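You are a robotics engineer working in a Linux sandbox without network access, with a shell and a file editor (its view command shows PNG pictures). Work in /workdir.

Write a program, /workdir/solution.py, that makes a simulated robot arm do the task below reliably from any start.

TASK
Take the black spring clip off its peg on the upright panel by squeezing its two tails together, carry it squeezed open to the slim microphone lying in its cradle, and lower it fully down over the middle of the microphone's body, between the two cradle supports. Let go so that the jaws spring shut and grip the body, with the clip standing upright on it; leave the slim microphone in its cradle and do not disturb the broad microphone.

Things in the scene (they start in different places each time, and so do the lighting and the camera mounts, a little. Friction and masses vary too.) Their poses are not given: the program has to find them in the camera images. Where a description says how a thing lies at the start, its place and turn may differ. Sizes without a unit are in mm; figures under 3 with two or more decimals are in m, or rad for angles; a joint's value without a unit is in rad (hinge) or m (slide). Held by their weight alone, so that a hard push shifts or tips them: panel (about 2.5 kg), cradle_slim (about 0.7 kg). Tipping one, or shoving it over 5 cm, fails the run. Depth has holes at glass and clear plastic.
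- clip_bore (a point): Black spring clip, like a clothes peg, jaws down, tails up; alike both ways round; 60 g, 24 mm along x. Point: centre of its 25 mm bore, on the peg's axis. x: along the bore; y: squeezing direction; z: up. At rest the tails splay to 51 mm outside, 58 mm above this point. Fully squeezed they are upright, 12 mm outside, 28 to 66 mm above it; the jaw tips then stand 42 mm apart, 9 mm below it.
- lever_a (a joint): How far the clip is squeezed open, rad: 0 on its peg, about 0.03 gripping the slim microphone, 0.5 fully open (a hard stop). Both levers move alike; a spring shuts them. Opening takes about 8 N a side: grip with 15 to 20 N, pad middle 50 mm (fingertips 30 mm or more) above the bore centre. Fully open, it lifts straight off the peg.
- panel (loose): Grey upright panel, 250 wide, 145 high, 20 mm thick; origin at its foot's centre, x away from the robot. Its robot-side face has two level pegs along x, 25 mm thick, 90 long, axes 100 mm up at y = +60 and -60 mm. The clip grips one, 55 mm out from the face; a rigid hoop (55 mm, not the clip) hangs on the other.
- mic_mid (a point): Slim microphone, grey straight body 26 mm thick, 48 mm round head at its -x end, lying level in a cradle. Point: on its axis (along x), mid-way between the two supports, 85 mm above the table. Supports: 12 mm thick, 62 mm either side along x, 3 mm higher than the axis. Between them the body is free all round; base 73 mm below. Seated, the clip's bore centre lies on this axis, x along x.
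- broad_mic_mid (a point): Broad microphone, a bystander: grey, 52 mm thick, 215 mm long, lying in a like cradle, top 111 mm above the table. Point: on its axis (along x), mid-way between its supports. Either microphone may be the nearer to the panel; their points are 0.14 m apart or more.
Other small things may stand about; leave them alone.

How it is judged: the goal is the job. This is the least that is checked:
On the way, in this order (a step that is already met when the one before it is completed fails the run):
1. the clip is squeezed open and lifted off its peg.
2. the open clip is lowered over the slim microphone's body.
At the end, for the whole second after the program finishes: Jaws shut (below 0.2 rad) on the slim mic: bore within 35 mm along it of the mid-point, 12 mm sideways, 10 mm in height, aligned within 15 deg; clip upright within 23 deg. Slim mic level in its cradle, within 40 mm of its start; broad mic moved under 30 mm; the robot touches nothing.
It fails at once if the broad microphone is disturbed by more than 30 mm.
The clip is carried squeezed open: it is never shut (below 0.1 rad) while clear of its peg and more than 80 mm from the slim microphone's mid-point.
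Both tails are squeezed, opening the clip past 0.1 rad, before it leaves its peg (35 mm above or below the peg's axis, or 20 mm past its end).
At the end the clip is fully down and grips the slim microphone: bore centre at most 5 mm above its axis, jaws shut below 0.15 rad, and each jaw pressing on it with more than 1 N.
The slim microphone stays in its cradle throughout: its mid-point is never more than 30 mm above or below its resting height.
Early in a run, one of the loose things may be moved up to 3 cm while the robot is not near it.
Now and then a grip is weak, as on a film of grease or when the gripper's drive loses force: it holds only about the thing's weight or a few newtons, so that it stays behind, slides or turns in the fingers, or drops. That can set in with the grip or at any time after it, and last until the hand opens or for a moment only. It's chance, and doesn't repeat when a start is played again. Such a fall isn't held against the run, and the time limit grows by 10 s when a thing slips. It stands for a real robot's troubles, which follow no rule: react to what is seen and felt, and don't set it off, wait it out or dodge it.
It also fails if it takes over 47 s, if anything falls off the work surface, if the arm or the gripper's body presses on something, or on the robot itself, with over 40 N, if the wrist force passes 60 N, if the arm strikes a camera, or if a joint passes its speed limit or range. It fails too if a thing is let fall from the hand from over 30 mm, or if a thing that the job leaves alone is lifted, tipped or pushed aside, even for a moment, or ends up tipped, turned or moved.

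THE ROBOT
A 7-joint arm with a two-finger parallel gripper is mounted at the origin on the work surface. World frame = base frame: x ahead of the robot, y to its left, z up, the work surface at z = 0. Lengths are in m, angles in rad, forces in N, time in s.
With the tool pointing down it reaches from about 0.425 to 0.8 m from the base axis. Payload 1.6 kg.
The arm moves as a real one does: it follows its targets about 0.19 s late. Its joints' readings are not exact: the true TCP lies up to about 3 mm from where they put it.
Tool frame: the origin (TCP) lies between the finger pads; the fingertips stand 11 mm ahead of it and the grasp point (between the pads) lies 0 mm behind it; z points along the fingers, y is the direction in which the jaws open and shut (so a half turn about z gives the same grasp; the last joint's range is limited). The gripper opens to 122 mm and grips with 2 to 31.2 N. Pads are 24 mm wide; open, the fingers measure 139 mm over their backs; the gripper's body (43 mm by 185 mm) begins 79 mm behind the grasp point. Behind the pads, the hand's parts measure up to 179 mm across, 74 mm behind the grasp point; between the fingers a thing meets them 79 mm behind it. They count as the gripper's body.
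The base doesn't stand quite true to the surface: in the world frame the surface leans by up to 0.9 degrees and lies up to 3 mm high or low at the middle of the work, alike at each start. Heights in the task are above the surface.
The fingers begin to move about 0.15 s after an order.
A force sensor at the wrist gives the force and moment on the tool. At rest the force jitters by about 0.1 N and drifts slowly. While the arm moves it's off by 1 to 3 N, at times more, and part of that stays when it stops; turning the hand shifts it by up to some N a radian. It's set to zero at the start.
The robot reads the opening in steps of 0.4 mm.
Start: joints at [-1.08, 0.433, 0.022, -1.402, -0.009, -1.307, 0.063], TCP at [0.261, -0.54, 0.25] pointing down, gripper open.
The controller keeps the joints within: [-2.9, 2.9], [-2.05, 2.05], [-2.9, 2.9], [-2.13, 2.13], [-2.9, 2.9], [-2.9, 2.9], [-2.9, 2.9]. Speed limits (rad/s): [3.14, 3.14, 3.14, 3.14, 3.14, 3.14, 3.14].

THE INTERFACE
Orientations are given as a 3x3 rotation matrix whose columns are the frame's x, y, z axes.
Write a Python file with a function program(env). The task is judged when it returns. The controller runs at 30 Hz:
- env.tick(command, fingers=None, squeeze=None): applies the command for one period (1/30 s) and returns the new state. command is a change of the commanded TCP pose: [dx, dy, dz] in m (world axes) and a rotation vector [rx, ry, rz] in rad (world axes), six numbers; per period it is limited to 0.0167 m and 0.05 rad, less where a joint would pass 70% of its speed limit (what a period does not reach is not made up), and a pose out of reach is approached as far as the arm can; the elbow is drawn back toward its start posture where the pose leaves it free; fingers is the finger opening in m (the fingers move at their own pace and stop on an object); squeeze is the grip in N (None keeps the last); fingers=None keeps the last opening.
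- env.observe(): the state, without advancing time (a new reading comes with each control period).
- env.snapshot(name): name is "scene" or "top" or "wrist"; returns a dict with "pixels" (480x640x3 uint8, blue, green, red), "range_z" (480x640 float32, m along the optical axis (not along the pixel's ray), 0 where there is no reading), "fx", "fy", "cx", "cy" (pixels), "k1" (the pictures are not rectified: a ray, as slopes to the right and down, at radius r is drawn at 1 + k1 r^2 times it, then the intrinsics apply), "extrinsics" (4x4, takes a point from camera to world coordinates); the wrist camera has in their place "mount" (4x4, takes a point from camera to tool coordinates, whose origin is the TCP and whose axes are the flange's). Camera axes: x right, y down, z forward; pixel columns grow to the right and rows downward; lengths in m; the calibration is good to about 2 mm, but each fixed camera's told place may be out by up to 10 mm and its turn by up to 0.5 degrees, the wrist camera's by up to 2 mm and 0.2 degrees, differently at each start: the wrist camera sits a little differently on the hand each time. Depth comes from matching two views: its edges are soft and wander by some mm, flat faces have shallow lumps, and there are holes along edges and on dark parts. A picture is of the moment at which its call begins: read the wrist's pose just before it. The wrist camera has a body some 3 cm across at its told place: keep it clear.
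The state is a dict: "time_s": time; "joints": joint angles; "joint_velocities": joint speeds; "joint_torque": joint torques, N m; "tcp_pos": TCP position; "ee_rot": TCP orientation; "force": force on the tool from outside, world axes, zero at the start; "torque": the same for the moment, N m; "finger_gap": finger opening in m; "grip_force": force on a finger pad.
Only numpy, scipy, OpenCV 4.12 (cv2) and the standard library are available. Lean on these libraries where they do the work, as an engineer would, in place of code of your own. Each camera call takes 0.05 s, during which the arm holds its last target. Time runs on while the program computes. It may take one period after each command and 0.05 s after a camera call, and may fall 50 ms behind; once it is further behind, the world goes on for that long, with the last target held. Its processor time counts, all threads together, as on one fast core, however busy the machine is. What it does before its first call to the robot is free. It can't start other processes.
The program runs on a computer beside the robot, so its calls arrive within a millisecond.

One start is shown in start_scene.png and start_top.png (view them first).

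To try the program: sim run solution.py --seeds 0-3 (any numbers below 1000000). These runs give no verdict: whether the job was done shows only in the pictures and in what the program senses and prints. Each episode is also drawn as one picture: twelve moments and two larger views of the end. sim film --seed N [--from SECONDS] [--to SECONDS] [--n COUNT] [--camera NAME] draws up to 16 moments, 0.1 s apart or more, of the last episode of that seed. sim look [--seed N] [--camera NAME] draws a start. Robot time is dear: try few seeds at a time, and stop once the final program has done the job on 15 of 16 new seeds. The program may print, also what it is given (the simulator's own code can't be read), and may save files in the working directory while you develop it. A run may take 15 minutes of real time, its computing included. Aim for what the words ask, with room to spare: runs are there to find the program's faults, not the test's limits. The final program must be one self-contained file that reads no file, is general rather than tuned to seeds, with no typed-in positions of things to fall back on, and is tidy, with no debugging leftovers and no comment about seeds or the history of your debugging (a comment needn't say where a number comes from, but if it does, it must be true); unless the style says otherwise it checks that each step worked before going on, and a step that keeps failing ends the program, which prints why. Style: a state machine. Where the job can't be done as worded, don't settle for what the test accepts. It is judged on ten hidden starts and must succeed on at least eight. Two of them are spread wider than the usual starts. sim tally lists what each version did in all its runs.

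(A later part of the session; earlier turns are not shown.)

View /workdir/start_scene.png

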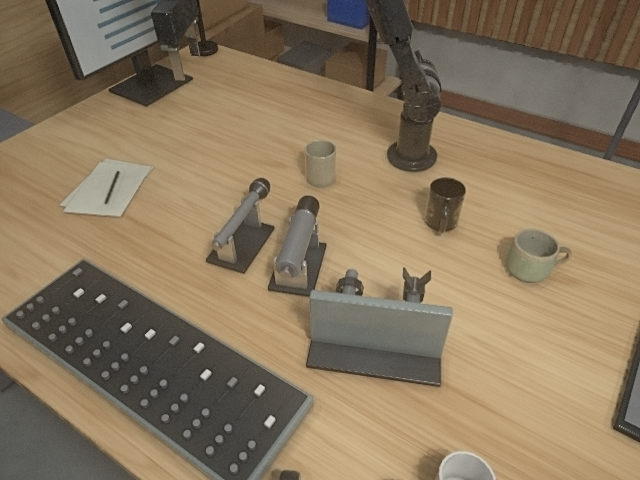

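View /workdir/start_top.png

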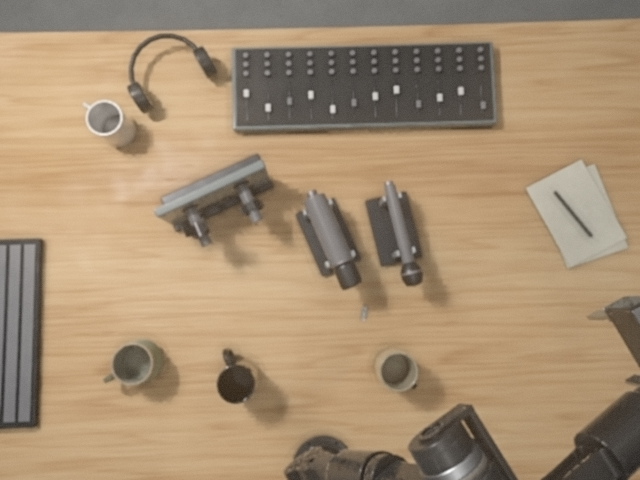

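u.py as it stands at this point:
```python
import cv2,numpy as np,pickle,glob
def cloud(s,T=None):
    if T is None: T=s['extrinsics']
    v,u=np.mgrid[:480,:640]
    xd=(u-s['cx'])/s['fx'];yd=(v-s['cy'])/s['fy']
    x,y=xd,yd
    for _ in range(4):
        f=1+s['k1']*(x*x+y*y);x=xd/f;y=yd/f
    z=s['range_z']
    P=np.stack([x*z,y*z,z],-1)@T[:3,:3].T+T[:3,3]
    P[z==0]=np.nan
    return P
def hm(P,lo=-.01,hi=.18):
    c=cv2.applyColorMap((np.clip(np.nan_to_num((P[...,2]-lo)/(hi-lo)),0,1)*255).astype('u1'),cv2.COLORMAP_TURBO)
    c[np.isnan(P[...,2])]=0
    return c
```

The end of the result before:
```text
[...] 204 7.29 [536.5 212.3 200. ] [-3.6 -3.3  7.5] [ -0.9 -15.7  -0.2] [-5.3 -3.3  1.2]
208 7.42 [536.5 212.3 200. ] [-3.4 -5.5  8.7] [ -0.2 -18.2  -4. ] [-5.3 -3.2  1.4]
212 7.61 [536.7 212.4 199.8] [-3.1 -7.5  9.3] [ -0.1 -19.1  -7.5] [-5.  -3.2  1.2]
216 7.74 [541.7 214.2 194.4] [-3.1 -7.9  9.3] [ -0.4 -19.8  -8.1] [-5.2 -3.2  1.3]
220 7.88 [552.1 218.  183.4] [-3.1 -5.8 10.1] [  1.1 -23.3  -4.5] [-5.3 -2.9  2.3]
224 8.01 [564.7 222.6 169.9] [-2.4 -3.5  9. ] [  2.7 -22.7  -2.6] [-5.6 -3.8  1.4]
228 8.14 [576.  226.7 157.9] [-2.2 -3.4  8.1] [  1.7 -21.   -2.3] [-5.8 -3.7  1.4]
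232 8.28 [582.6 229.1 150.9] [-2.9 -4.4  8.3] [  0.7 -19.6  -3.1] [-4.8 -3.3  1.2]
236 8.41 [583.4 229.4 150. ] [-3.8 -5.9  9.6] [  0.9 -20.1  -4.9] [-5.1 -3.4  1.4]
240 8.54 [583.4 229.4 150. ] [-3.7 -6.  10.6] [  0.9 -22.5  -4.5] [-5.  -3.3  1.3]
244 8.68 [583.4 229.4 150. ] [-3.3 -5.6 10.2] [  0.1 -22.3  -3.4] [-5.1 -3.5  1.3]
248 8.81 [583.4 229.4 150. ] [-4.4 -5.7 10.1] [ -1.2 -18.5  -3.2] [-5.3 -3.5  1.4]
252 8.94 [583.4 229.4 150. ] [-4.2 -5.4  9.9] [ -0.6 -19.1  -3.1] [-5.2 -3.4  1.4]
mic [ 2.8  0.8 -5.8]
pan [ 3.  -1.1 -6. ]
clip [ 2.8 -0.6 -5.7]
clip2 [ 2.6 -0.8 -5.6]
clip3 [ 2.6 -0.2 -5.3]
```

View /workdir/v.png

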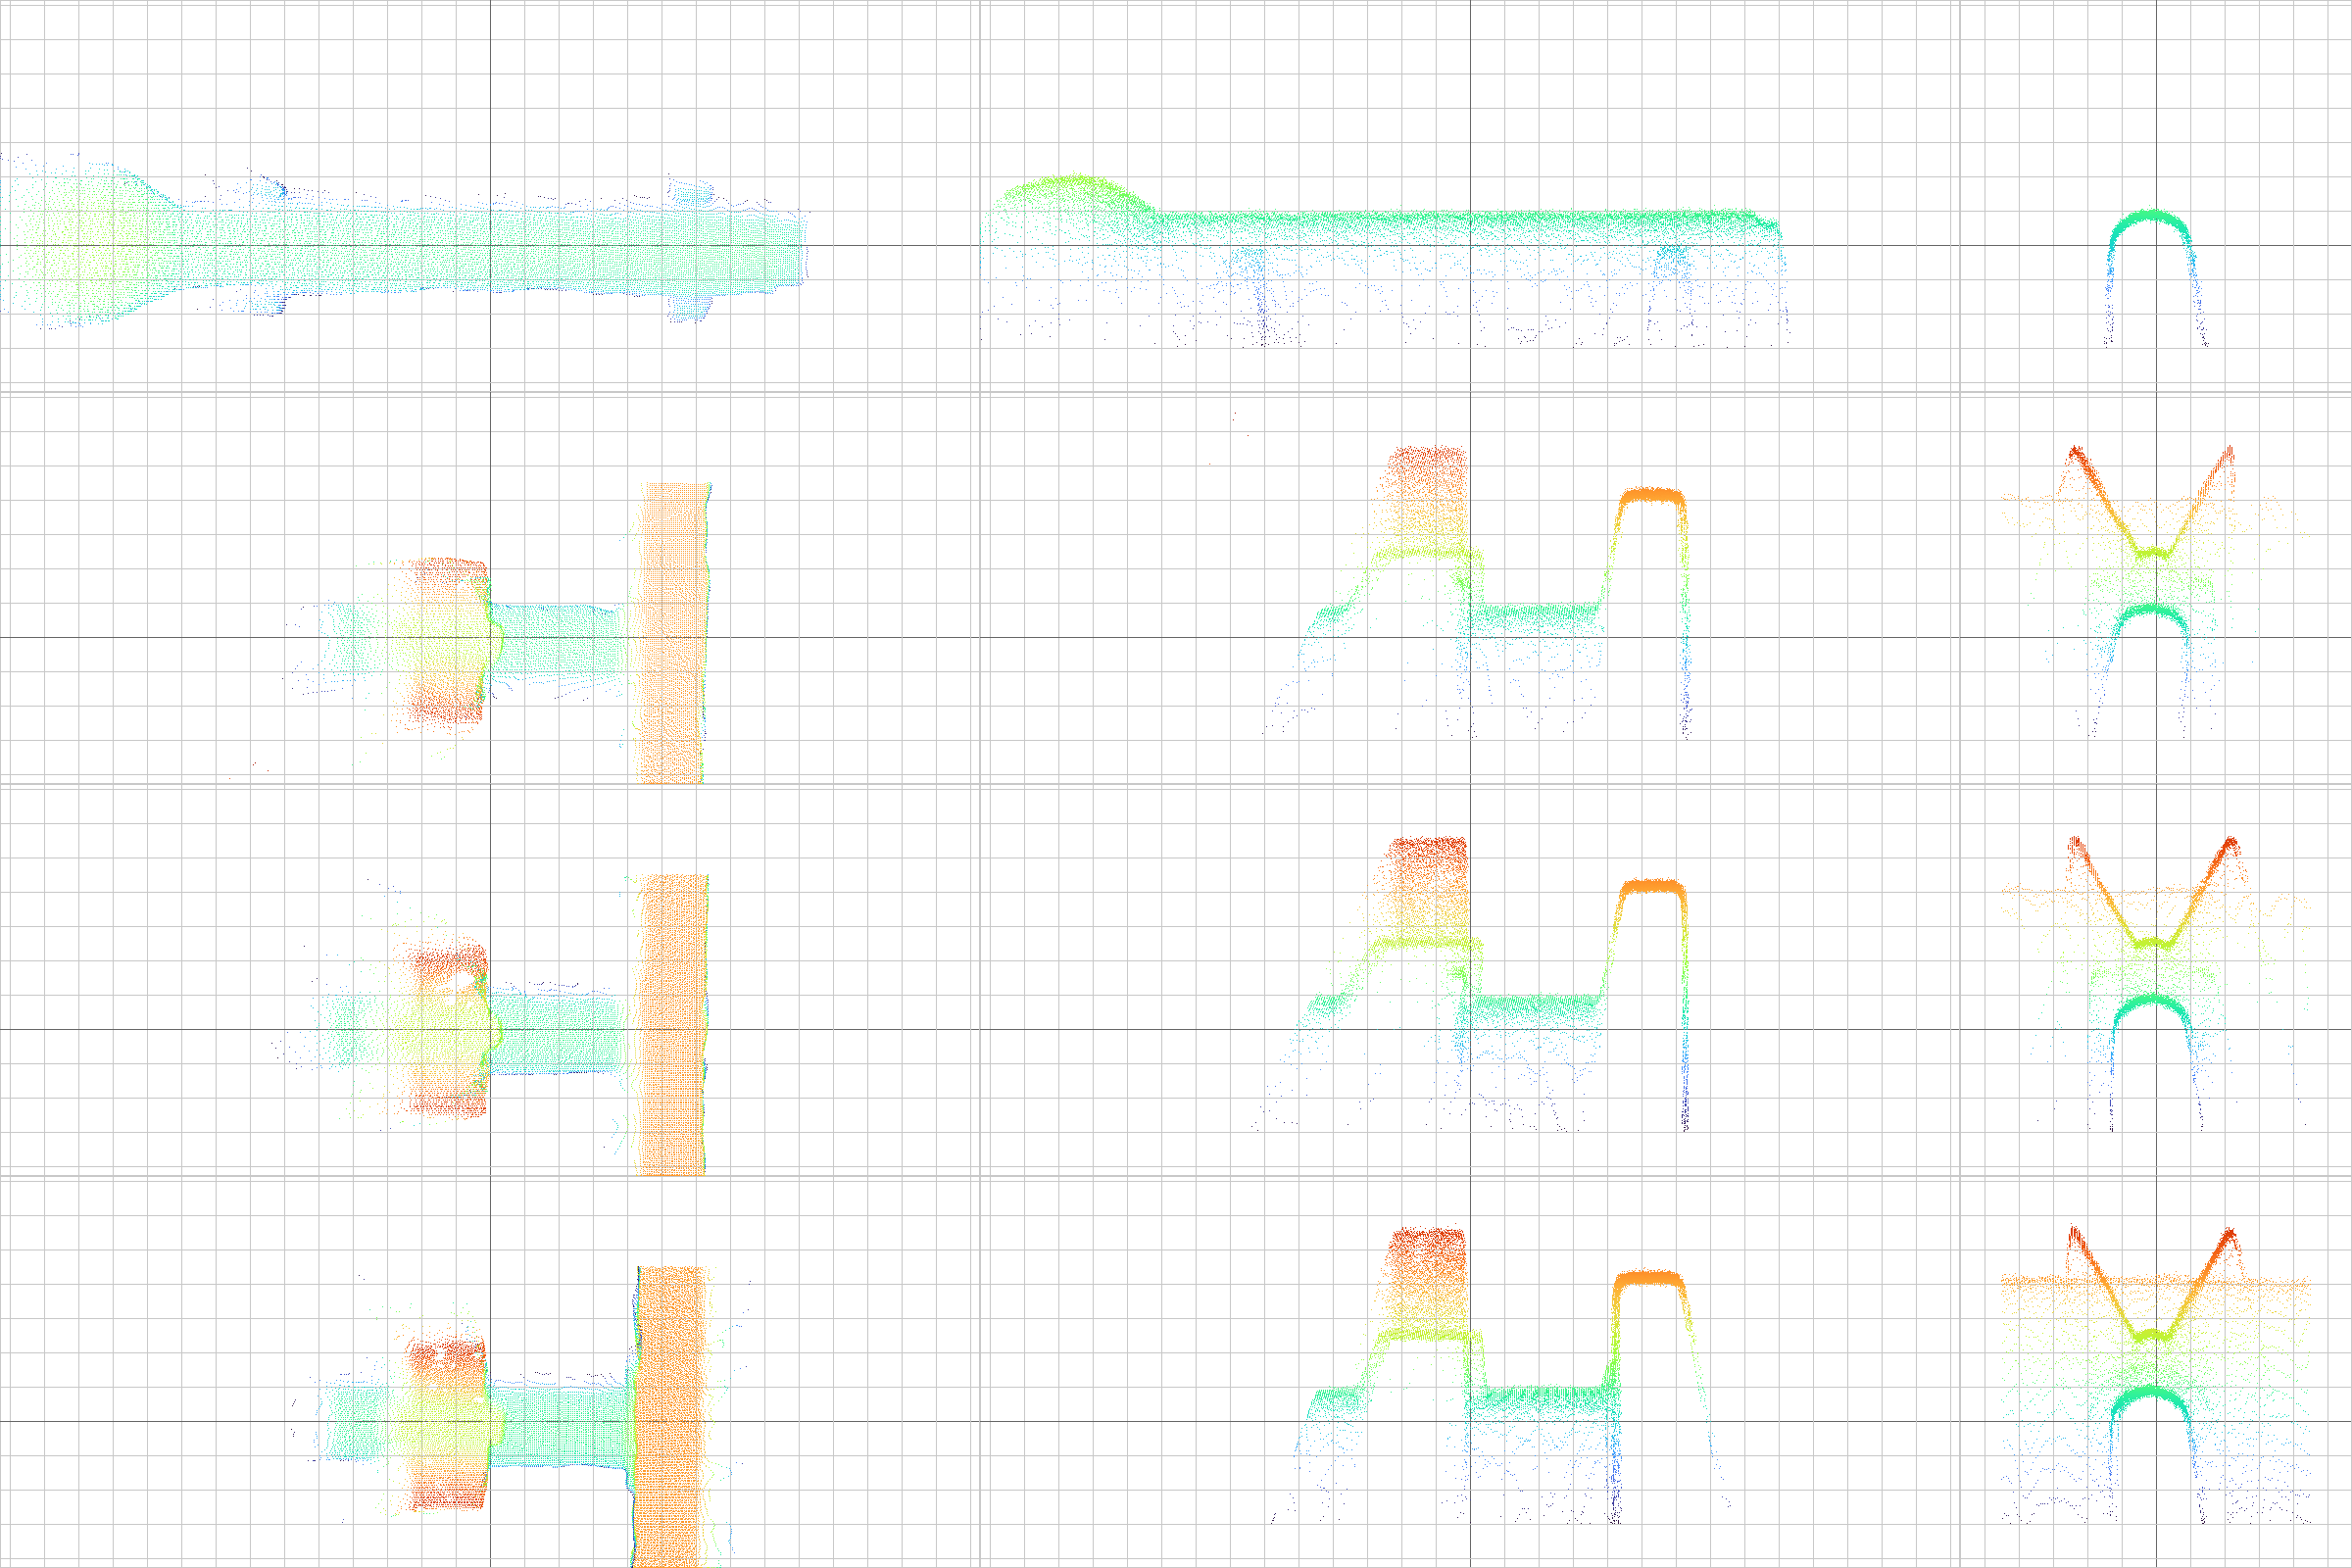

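```bash
cd /workdir; cat > rec.py <<'E'

_program=program
def program(env):
    import pickle,time,traceback
    class W:
        shots=[];log=[]
        def observe(s):return env.observe()
        def tick(s,c,fingers=None,squeeze=None):
            st=env.tick(c,fingers=fingers,squeeze=squeeze);s.log.append(dict(st,cmd=np.array(c),fingers=fingers));return st
        def snapshot(s,n):
            st=env.observe();r=env.snapshot(n);s.shots.append((n,st,r));return r
    w=W()
    try:_program(w)
    except Exception:print(traceback.format_exc())
    f='d/r_%d.pkl'%(time.time()*1000%1e9);print(f)
    pickle.dump((w.shots,w.log),open(f,'wb'))
E
cp base.py cap2.py; cat >> cap2.py <<'E'
def program(env):
    a=Arm(env);a.p=np.array([.261,-.54,.25]);a.R=down(np.arctan2(a.R[1,0],a.R[0,0]))
    def move(p,R,v=.4):
        s=a;p0,R0=s.p,s.R;rv=Rot.from_matrix(R@R0.T).as_rotvec();d=np.linalg.norm(p-p0)
        n=int(np.ceil(max(1.875*d/v,1.875*np.linalg.norm(rv)/1.2,np.sqrt(5.8*d/.6),.4)/DT))
        for i in range(1,n+1):
            t=i/n;f=t**3*(10-15*t+6*t*t);s.tick(p0+f*(p-p0),Rot.from_rotvec(f*rv).as_matrix()@R0)
    def snap(c='wrist'):
        st=env.observe();s=env.snapshot(c);return s
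    t,pan,mic=survey(snap('top'))
    y=.349;ex=np.array([np.cos(y),np.sin(y),0]);ey=np.array([-ex[1],ex[0],0]);Z=np.array([0,0,1.])
    b=np.array([.5834,.2294,.0965])-.0125*ex-.001*ey
    a.tick(fingers=.085)
    move(b+.12*Z,down(y),.48);a.wait(2);snap()
    move(b+.05*Z,down(y));a.wait(1);snap()
    a.wait(1.5,fingers=0.,squeeze=19);snap()
    move(b+.13*Z,down(y),.15);a.wait(.4);snap();snap('scene')
    m=np.array([.5295,-.0455,.081]);y=.04
    move(m+.145*Z,down(y));a.wait(2);snap();snap('scene')
    move(m+.05*Z,down(y),.15);a.wait(.6);snap()
    f0=a.st['force'][2]
    for i in range(40):
        a.tick(a.p-.0003*Z)
        if a.st['force'][2]-f0>2.5:break
    print('touch',a.st['tcp_pos']-m)
    snap()
    move(m+.05*Z,down(y),.15);a.wait(.3)
    for g in np.linspace(.012,.075,30):a.tick(fingers=g)
    a.wait(.4);snap()
    move(m+.13*Z,down(y));a.wait(.4);snap();snap('scene')
E
cat rec.py >> cap2.py; sim run cap2.py --seeds 0-0
cat > show.py <<'E'
from u import *
import sys,os
f=sys.argv[1] if len(sys.argv)>1 and sys.argv[1]!='-' else max(glob.glob('d/r_*'),key=os.path.getmtime)
S,log=pickle.load(open(f,'rb'));r=[]
idx=[int(i) for i in sys.argv[2:]] or range(len(S))
for i in idx:
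    n,st,s=S[i]
    T=np.eye(4);T[:3,:3]=st['ee_rot'];T[:3,3]=st['tcp_pos']
    im=np.hstack([s['pixels'],hm(cloud(s,T@s['mount'] if n=='wrist' else None),-.01,.24)])
    cv2.putText(im,'%d t=%.1f'%(i,st['time_s']),(10,30),0,1,(0,0,255),2);r.append(im)
if len(r)%2:r.append(r[0]*0)
cv2.imwrite('v.png',np.vstack([np.hstack(r[i:i+2]) for i in range(0,len(r),2)]))
E
cat > tr.py <<'E'
from u import *
import sys,os
np.set_printoptions(suppress=True,linewidth=170,precision=1)
f=sys.argv[1] if sys.argv[1]!='-' else max(glob.glob('d/r_*'),key=os.path.getmtime)
S,log=pickle.load(open(f,'rb'));a,b,k=map(float,sys.argv[2:5])
c=np.cumsum([l['cmd'][:3] for l in log],0)+[.261,-.54,.25]
for i,l in enumerate(log):
    if a<=l['time_s']<=b and i%k==0:print('%.2f'%l['time_s'],l['tcp_pos']*1e3,(l['tcp_pos']-c[max(0,i-5)])*1e3,l['force'],'%.1f %.1f'%(l['finger_gap']*1e3,l['grip_force']))
E
python3 show.py - 2 3 4 6 7 8 10 11; python3 tr.py - 3 30 3
```

View /workdir/v.png

```text
seed 0: ran (21.33 s, 0.25 s of it while the program computed)
  peaks (forces smoothed over 0.04 s; joint_speed as a share of its limit): {'wrist_N': 20.87, 'joint_speed': 0.26}
  printed:
    touch [ 0.00212041 -0.00296684  0.05496288]
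    d/r_188178685.pkl
seed 0 drawn, picture: /workdir/pics/film_3_0.png
1 run
3.03 [545.1 165.  221.8] [-4.7 -4.6  2.9] [-4.5 -3.3  2.9] 85.0 0.0
3.13 [552.5 183.8 221. ] [-4.8 -4.1  2.9] [-5.  -3.   1.4] 85.0 0.0
3.23 [557.9 200.7 220.5] [-5.1 -1.4  3. ] [-4.8 -3.2  1.2] 85.0 0.0
3.33 [563.4 211.5 219.4] [-3.7 -0.8  2.4] [-4.8 -3.4  1.1] 85.0 0.0
3.43 [567.6 217.6 218. ] [-2.2 -1.3  1.2] [-5.2 -3.1  1.9] 85.0 0.0
3.53 [570.4 220.9 217. ] [-0.9 -1.7  0.5] [-4.8 -3.1  1. ] 85.0 0.0
3.63 [571.6 222.5 216.3] [-0.3 -1.5 -0.2] [-5.4 -3.4  0.9] 85.0 0.0
3.73 [572.2 223.  216. ] [ 0.2 -1.1 -0.5] [-5.2 -3.4  1.3] 85.0 0.0
3.83 [572.4 223.3 216. ] [ 0.4 -0.9 -0.5] [-5.2 -3.5  1.4] 85.0 0.0
3.93 [572.3 223.4 215.9] [ 0.4 -0.7 -0.6] [-5.3 -3.4  1.2] 85.0 0.0
4.03 [572.3 223.6 215.9] [ 0.3 -0.6 -0.6] [-5.4 -3.3  1.5] 85.0 0.0
4.13 [572.4 223.8 216. ] [ 0.4 -0.4 -0.5] [-5.2 -3.7  1.5] 85.0 0.0
4.23 [572.4 224.  216. ] [ 0.4 -0.2 -0.5] [-5.1 -3.4  1.4] 85.0 0.0
4.33 [572.4 224.1 216. ] [ 0.4 -0.1 -0.5] [-5.2 -3.4  1.4] 85.0 0.0
4.43 [572.4 224.1 216. ] [ 0.4 -0.1 -0.5] [-5.2 -3.3  1.4] 85.0 0.0
4.53 [572.4 224.1 216. ] [ 0.4 -0.  -0.5] [-5.2 -3.3  1.2] 85.0 0.0
4.63 [572.4 224.2 216. ] [ 0.4 -0.  -0.5] [-5.1 -3.3  1.4] 85.0 0.0
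4.73 [572.4 224.2 216. ] [ 0.4 -0.  -0.5] [-5.1 -3.4  1.4] 85.0 0.0
4.83 [572.4 224.2 216. ] [ 0.4  0.  -0.5] [-5.2 -3.4  1.4] 85.0 0.0
4.93 [572.4 224.2 216. ] [ 0.4 -0.  -0.5] [-5.2 -3.3  1.4] 85.0 0.0
5.03 [572.4 224.2 216. ] [ 0.4  0.  -0.5] [-5.2 -3.4  1.4] 85.0 0.0
5.13 [572.4 224.2 216. ] [ 0.4 -0.  -0.5] [-5.3 -3.4  1.4] 85.0 0.0
5.23 [572.4 224.1 216. ] [ 0.4 -0.  -0.5] [-5.2 -3.4  1.5] 85.0 0.0
5.33 [572.4 224.2 216. ] [ 0.4 -0.  -0.5] [-5.2 -3.4  1.4] 85.0 0.0
5.43 [572.4 224.2 216. ] [ 0.4 -0.  -0.5] [-5.2 -3.3  1.3] 85.0 0.0
5.53 [572.4 224.2 216. ] [ 0.4  0.  -0.5] [-5.1 -3.5  1.4] 85.0 0.0
5.68 [572.2 225.1 216. ] [ 0.2  0.9 -0.5] [-4.9 -3.3  1.7] 85.0 0.0
5.78 [572.1 225.7 215.8] [ 0.1  1.5 -0.7] [-5.1 -3.7  1.7] 85.0 0.0
5.88 [572.9 225.2 214.7] [ 0.9  1.  -0.8] [-5.1 -3.7  2. ] 85.0 0.0
5.98 [574.8 225.3 210.8] [2.8 1.1 0.8] [-4.6 -3.2  2.7] 85.0 0.0
6.08 [575.1 225.2 199.5] [3.1 1.  0.5] [-5.  -2.7  1.6] 85.0 0.0
6.18 [573.9 224.7 184.8] [1.9 0.5 0.7] [-5.5 -3.5  2.3] 85.0 0.0
6.28 [573.4 224.7 170.2] [1.4 0.5 1.5] [-6.  -3.5  1.6] 85.0 0.0
6.38 [572.9 224.5 158.2] [0.9 0.3 2.1] [-5.2 -3.6  1.2] 85.0 0.0
6.48 [572.6 224.4 150.8] [0.6 0.2 2. ] [-5.6 -3.5  1.2] 85.0 0.0
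6.58 [572.6 224.3 147.8] [0.6 0.1 1.2] [-5.3 -3.5  1.4] 85.0 0.0
6.68 [572.7 224.3 146.9] [0.7 0.1 0.4] [-4.9 -3.3  1.6] 85.0 0.0
6.78 [572.6 224.2 146.5] [ 0.6  0.1 -0. ] [-5.2 -3.3  1.5] 85.0 0.0
6.88 [572.3 224.2 146.1] [ 0.3 -0.  -0.4] [-5.1 -3.2  1.7] 85.0 0.0
6.98 [572.  224.  145.8] [ 0.  -0.2 -0.7] [-5.2 -3.2  1.7] 85.0 0.0
7.08 [571.7 223.8 145.5] [-0.3 -0.3 -1. ] [-5.1 -3.3  1.5] 85.0 0.0
7.18 [571.4 223.8 145.2] [-0.6 -0.4 -1.3] [-5.3 -3.1  1.7] 85.0 0.0
7.28 [571.1 223.6 144.9] [-0.9 -0.6 -1.6] [-5.  -3.2  1.5] 85.0 0.0
7.38 [570.8 223.5 144.7] [-1.2 -0.7 -1.8] [-5.1 -3.3  1.6] 85.0 0.0
7.53 [571.4 223.7 145.2] [-0.6 -0.5 -1.3] [-5.  -3.2  1.5] 85.0 0.0
7.63 [571.8 223.9 145.5] [-0.2 -0.3 -1. ] [-5.1 -3.3  1.4] 85.0 0.0
7.73 [572.1 224.  145.7] [ 0.1 -0.2 -0.8] [-5.  -3.1  1.5] 75.6 0.0
7.83 [572.3 224.1 145.9] [ 0.3 -0.1 -0.6] [-5.1 -3.2  1.5] 57.5 0.0
7.93 [572.5 224.5 149.7] [0.5 0.3 3.2] [-7.9 -3.1 13.4] 38.0 7.2
8.03 [574.  226.7 150.9] [2.  2.6 4.4] [-6.8 -3.4 13. ] 18.4 6.1
8.13 [575.1 224.3 150.8] [3.1 0.1 4.3] [-5.9 -3.7 11.4] 11.7 19.0
8.23 [575.1 224.1 150.8] [ 3.1 -0.1  4.3] [-5.7 -2.7 10.3] 11.7 19.0
8.33 [575.  224.2 150.8] [3.  0.  4.3] [-5.2 -3.8 10. ] 11.7 19.0
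8.43 [575.  224.2 150.8] [ 3.  -0.   4.3] [-5.5 -3.4  9.9] 11.7 19.0
8.53 [575.  224.2 150.9] [ 3.  -0.   4.4] [-5.4 -3.2  9.2] 11.7 19.0
8.63 [575.  224.2 150.8] [ 3.  -0.   4.3] [-5.3 -3.4  8.5] 11.7 19.0
8.73 [575.  224.2 150.8] [3.  0.  4.3] [-5.2 -3.4  8.4] 11.7 19.0
8.83 [575.  224.1 150.8] [ 3.  -0.1  4.3] [-5.4 -3.4  8.4] 11.7 19.0
8.93 [575.  224.2 150.9] [ 3.  -0.   4.4] [-5.5 -3.4  8.5] 11.7 19.0
9.08 [575.  224.2 150.9] [ 3.  -0.   4.4] [-5.5 -3.4  8.5] 11.7 19.0
9.18 [575.  224.1 150.9] [ 3.  -0.1  4.4] [-5.5 -3.4  8.4] 11.7 19.0
9.28 [575.  224.2 150.9] [3.  0.  4.2] [-5.2 -3.5  6.9] 11.7 19.0
9.38 [575.  224.2 151.1] [ 3.  -0.   1.7] [-4.3 -3.1  2.6] 11.7 19.0
9.48 [571.4 222.5 152.3] [-0.6 -1.7 -3.9] [-5.4 -3.5  0.8] 11.7 19.0
9.58 [570.6 221.7 160.4] [-1.4 -2.5 -7.1] [-4.8 -3.4  0.2] 11.7 19.0
9.68 [573.6 222.1 175.9] [ 1.6 -2.1 -5.6] [-4.6 -3.6  1.2] 11.7 19.0
9.78 [574.2 222.6 192.1] [ 2.2 -1.6 -4.2] [-5.2 -3.3  1. ] 11.7 19.0
9.88 [573.7 223.3 206. ] [ 1.7 -0.9 -3.7] [-5.5 -3.6  0.9] 11.7 19.0
9.98 [573.3 223.6 216.4] [ 1.4 -0.6 -3.2] [-5.9 -2.9  0.8] 11.7 19.0
10.08 [572.9 224.2 222.3] [ 0.9  0.  -2.6] [-5.  -3.   1.1] 11.7 19.0
10.18 [572.4 224.6 224.6] [ 0.4  0.4 -1.9] [-5.1 -3.   0.8] 11.7 19.0
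10.28 [572.2 224.4 225.2] [ 0.3  0.2 -1.3] [-5.1 -3.4  0.8] 11.7 19.0
10.38 [572.3 224.3 225.5] [ 0.3  0.1 -1. ] [-5.1 -3.4  0.8] 11.7 19.0
10.58 [572.4 224.2 225.9] [ 0.4  0.1 -0.6] [-5.1 -3.4  0.8] 11.7 19.0
10.68 [572.4 224.2 225.9] [ 0.4 -0.  -0.6] [-5.  -3.3  0.9] 11.7 19.0
10.78 [572.4 223.9 226. ] [ 0.4 -0.2 -0.5] [-5.3 -3.5  0.7] 11.7 19.0
10.88 [572.8 222.8 227.5] [1.2 1.  1. ] [-5.2 -3.3  1.1] 11.7 19.0
10.98 [571.1 219.3 228.4] [0.5 4.1 1.9] [-4.9 -3.3  0.9] 11.7 19.0
11.08 [567.2 211.3 227.4] [-1.4  8.3  0.9] [-5.3 -2.2  0.1] 11.7 19.0
11.18 [565.8 188.9 226.9] [-0.1  3.8  0.5] [-5.8 -2.4 -0.1] 11.7 19.0
11.28 [563.  163.5 226.7] [0.8 1.5 0.3] [-5.7 -2.8  1.2] 11.7 19.0
11.38 [559.1 135.8 226.6] [1.2 1.  0.3] [-5.1 -3.3  0.6] 11.7 19.0
11.48 [554.8 105.5 226.7] [1.7 0.7 0.4] [-4.9 -2.6 -0.5] 11.7 19.0
11.58 [550.2  74.8 226.8] [1.8 0.9 0.6] [-5.4 -2.3  0.5] 11.7 19.0
11.68 [545.5  44.8 226.9] [1.9 0.8 0.7] [-4.9 -3.9  2.2] 11.7 19.0
11.78 [541.1  15.5 226.9] [ 1.8 -1.2  0.8] [-4.5 -3.6  1.2] 11.7 19.0
11.88 [536.7 -11.2 227. ] [ 1.1 -4.7  0.9] [-5.2 -3.9  0. ] 11.7 19.0
11.98 [532.4 -26.6 226.8] [-0.4 -2.2  0.7] [-4.3 -2.7  1.1] 11.7 19.0
12.08 [530.8 -36.3 226.1] [-0.1  0.1  0.1] [-4.1 -2.3  0.7] 11.7 19.0
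12.18 [530.1 -42.2 225.9] [ 0.2  0.8 -0.1] [-4.4 -2.4  1. ] 11.7 19.0
12.28 [529.8 -44.4 225.7] [ 0.3  0.9 -0.3] [-4.6 -1.8  0.7] 11.7 19.0
12.38 [529.5 -45.9 225.6] [ 0.  -0.4 -0.4] [-4.7 -1.9  0.9] 11.7 19.0
12.48 [529.6 -45.7 225.6] [ 0.1 -0.2 -0.4] [-4.7 -1.8  1. ] 11.7 19.0
12.58 [529.8 -45.4 225.5] [ 0.3  0.1 -0.5] [-4.5 -1.9  0.9] 11.7 19.0
12.68 [529.8 -45.3 225.5] [ 0.3  0.2 -0.5] [-4.5 -2.   0.9] 11.7 19.0
12.78 [529.9 -45.3 225.5] [ 0.4  0.2 -0.5] [-4.6 -2.   1. ] 11.7 19.0
12.88 [529.9 -45.4 225.5] [ 0.4  0.1 -0.5] [-4.5 -2.   1. ] 11.7 19.0
12.98 [529.9 -45.5 225.5] [ 0.4  0.  -0.5] [-4.5 -2.   1. ] 11.7 19.0
13.08 [529.9 -45.5 225.5] [ 0.4 -0.  -0.5] [-4.4 -2.   1. ] 11.7 19.0
13.18 [529.9 -45.5 225.5] [ 0.4 -0.  -0.5] [-4.5 -2.   0.9] 11.7 19.0
13.28 [529.9 -45.6 225.5] [ 0.4 -0.1 -0.5] [-4.5 -2.1  1. ] 11.7 19.0
13.38 [529.9 -45.6 225.5] [ 0.4 -0.1 -0.5] [-4.4 -2.   0.9] 11.7 19.0
13.48 [529.9 -45.6 225.5] [ 0.4 -0.1 -0.5] [-4.5 -1.9  0.9] 11.7 19.0
13.58 [529.9 -45.6 225.5] [ 0.4 -0.1 -0.5] [-4.5 -2.   1. ] 11.7 19.0
13.68 [530.  -45.6 225.5] [ 0.5 -0.1 -0.5] [-4.4 -1.9  0.9] 11.7 19.0
13.78 [529.9 -45.5 225.5] [ 0.4 -0.  -0.5] [-4.5 -1.9  1. ] 11.7 19.0
13.88 [529.9 -45.5 225.5] [ 0.4 -0.  -0.5] [-4.4 -2.1  0.8] 11.7 19.0
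13.98 [529.9 -45.5 225.5] [ 0.4 -0.  -0.5] [-4.5 -2.   1. ] 11.7 19.0
14.08 [530.  -45.6 225.5] [ 0.5 -0.1 -0.5] [-4.5 -2.   1. ] 11.7 19.0
14.18 [530.  -45.5 225.5] [ 0.5 -0.  -0.5] [-4.4 -2.   1. ] 11.7 19.0
14.38 [529.9 -45.6 225.5] [ 0.4 -0.1 -0.5] [-4.5 -2.1  0.9] 11.7 19.0
14.48 [530.  -45.6 225.3] [ 0.5 -0.1 -0.7] [-4.5 -2.   1.1] 11.7 19.0
14.58 [530.  -45.6 224.2] [ 0.5 -0.1 -0.7] [-4.4 -2.   0.8] 11.7 19.0
14.68 [530.  -45.5 221.6] [ 0.5 -0.   0.7] [-4.5 -2.   1.1] 11.7 19.0
14.78 [530.1 -45.7 216. ] [ 0.6 -0.2  2.8] [-4.4 -2.   2.1] 11.7 19.0
14.88 [530.  -45.7 204.3] [ 0.5 -0.2  2.3] [-5.  -2.8  0.5] 11.7 19.0
14.98 [530.1 -45.9 190.2] [ 0.6 -0.4  1.9] [-5.1 -2.   0.5] 11.7 19.0
15.08 [530.  -45.8 175.7] [ 0.5 -0.3  2.1] [-5.  -1.4  1.1] 11.7 19.0
15.18 [529.9 -45.8 161.9] [ 0.4 -0.3  2.5] [-4.5 -1.5  0.8] 11.7 19.0
15.28 [530.  -45.7 149.8] [ 0.5 -0.2  2.6] [-4.5 -1.8  0.6] 11.7 19.0
15.38 [529.9 -45.6 140.5] [ 0.4 -0.1  2.3] [-4.4 -2.6  0.8] 11.7 19.0
15.48 [530.6 -45.9 136.4] [ 1.1 -0.4  3.3] [-5.7 -2.2  6.3] 11.7 19.0
15.58 [531.1 -46.9 136.1] [ 1.6 -1.4  5. ] [-7.2 -2.4 12.3] 11.7 19.0
15.68 [531.1 -47.3 136. ] [ 1.6 -1.8  5. ] [-7.6 -2.  14.1] 11.7 19.0
15.78 [531.2 -48.1 136. ] [ 1.7 -2.6  5. ] [-7.8 -1.8 14.5] 11.7 19.0
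15.88 [531.6 -48.4 136.1] [ 2.1 -2.9  5.1] [-7.7 -2.  14.3] 11.7 19.0
15.98 [531.6 -48.4 136. ] [ 2.1 -2.9  5. ] [-7.9 -1.9 14.4] 11.7 19.0
16.08 [531.6 -48.4 136. ] [ 2.1 -2.9  5. ] [-8.  -2.  14.8] 11.7 19.0
16.23 [531.6 -48.4 136. ] [ 2.1 -2.9  5. ] [-8.3 -1.8 15. ] 11.7 19.0
16.33 [531.6 -48.4 136. ] [ 2.1 -2.9  5.3] [-8.5 -1.8 16.4] 11.7 19.0
16.43 [531.6 -48.5 136. ] [ 2.1 -3.   6.2] [-9.1 -1.8 18. ] 11.7 19.0
16.58 [531.7 -48.5 135.9] [ 2.2 -3.   7. ] [-9.6 -1.4 19.9] 11.7 19.0
16.68 [531.8 -48.5 135.9] [ 2.3 -3.   7.6] [-9.7 -1.3 19.8] 11.7 19.0
16.78 [531.8 -48.5 135.9] [ 2.3 -3.   7. ] [-9.7 -1.4 20.1] 11.7 19.0
16.88 [531.8 -48.5 135.9] [ 2.3 -3.   5.8] [-9.3 -1.4 20. ] 11.7 19.0
16.98 [531.7 -48.5 135.9] [ 2.2 -3.   5. ] [-8.7 -1.4 19.7] 11.7 19.0
17.08 [531.8 -48.5 135.9] [ 2.3 -3.   4.9] [-8.6 -1.5 19.6] 11.7 19.0
17.18 [531.8 -48.5 135.9] [ 2.3 -3.   4.9] [-8.7 -1.5 19.6] 11.7 19.0
17.28 [531.7 -48.5 135.9] [ 2.2 -3.   4.9] [-8.7 -1.3 19.7] 11.7 19.0
17.38 [532.  -48.6 135.8] [ 2.5 -3.1  4.8] [-8.2 -2.  14.6] 12.4 6.4
17.48 [532.2 -48.4 134.4] [ 2.7 -2.9  3.4] [-5.1 -2.6  7. ] 17.7 5.2
17.58 [531.8 -45.8 133.5] [ 2.3 -0.3  2.5] [-5.  -2.4  5.6] 24.1 4.7
17.68 [531.6 -44.9 132.5] [2.1 0.6 1.5] [-5.  -2.   3.1] 30.8 4.1
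17.78 [531.7 -44.8 131.1] [2.2 0.7 0.1] [-4.7 -2.1  1.5] 37.2 3.5
17.88 [531.1 -45.1 130.1] [ 1.6  0.4 -0.9] [-4.3 -2.3  0.3] 43.6 2.7
17.98 [528.6 -45.6 130. ] [-0.9 -0.1 -1. ] [-5.1 -1.7  1.8] 50.0 0.0
18.08 [529.3 -45.8 129.6] [-0.2 -0.3 -1.4] [-4.3 -1.9  0.9] 56.8 0.0
18.18 [530.2 -45.7 129.7] [ 0.7 -0.2 -1.3] [-4.5 -2.3  1.3] 63.2 0.0
18.28 [530.4 -45.7 130. ] [ 0.9 -0.2 -1. ] [-4.3 -2.1  1.6] 69.6 0.0
18.38 [530.1 -45.6 129.8] [ 0.6 -0.1 -1.2] [-4.4 -2.1  1.7] 74.1 0.0
18.48 [529.8 -45.4 129.7] [ 0.3  0.1 -1.3] [-4.6 -2.3  1.2] 74.8 0.0
18.58 [529.9 -45.5 129.8] [ 0.4  0.  -1.2] [-4.5 -2.1  1.7] 74.8 0.0
18.73 [529.7 -45.3 129.7] [ 0.2  0.2 -1.3] [-4.5 -2.   1.6] 74.8 0.0
18.83 [529.3 -45.6 129.8] [-0.2 -0.1 -1.2] [-4.5 -1.7  1.6] 74.8 0.0
18.93 [527.3 -45.6 130. ] [-2.2 -0.1 -3.1] [-4.4 -1.9  0.7] 74.8 0.0
19.03 [527.2 -45.7 136.3] [-2.3 -0.2 -3.8] [-5. -2.  1.] 74.8 0.0
19.13 [528.7 -45.7 149.6] [-0.8 -0.2 -2.8] [-5.2 -2.9  1.3] 74.8 0.0
19.23 [529.4 -45.7 165.3] [-0.1 -0.2 -3. ] [-5.5 -1.8  1.7] 74.8 0.0
19.33 [529.6 -45.7 180.7] [ 0.1 -0.2 -3.8] [-5.  -2.6  0.6] 74.8 0.0
19.43 [529.8 -45.7 194. ] [ 0.3 -0.2 -4.3] [-4.8 -1.9  1.6] 74.8 0.0
19.53 [529.9 -45.7 203.2] [ 0.4 -0.2 -4. ] [-4.8 -2.3  1.7] 74.8 0.0
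19.63 [529.8 -45.6 207.7] [ 0.3 -0.1 -3. ] [-4.6 -1.7  1.7] 74.8 0.0
19.73 [529.7 -45.6 209.2] [ 0.2 -0.1 -1.8] [-4.6 -2.1  1.7] 74.8 0.0
19.83 [529.7 -45.5 209.7] [ 0.2  0.  -1.3] [-4.6 -2.1  1.4] 74.8 0.0
19.93 [529.7 -45.5 210. ] [ 0.2 -0.  -1. ] [-4.6 -2.   1.4] 74.8 0.0
```

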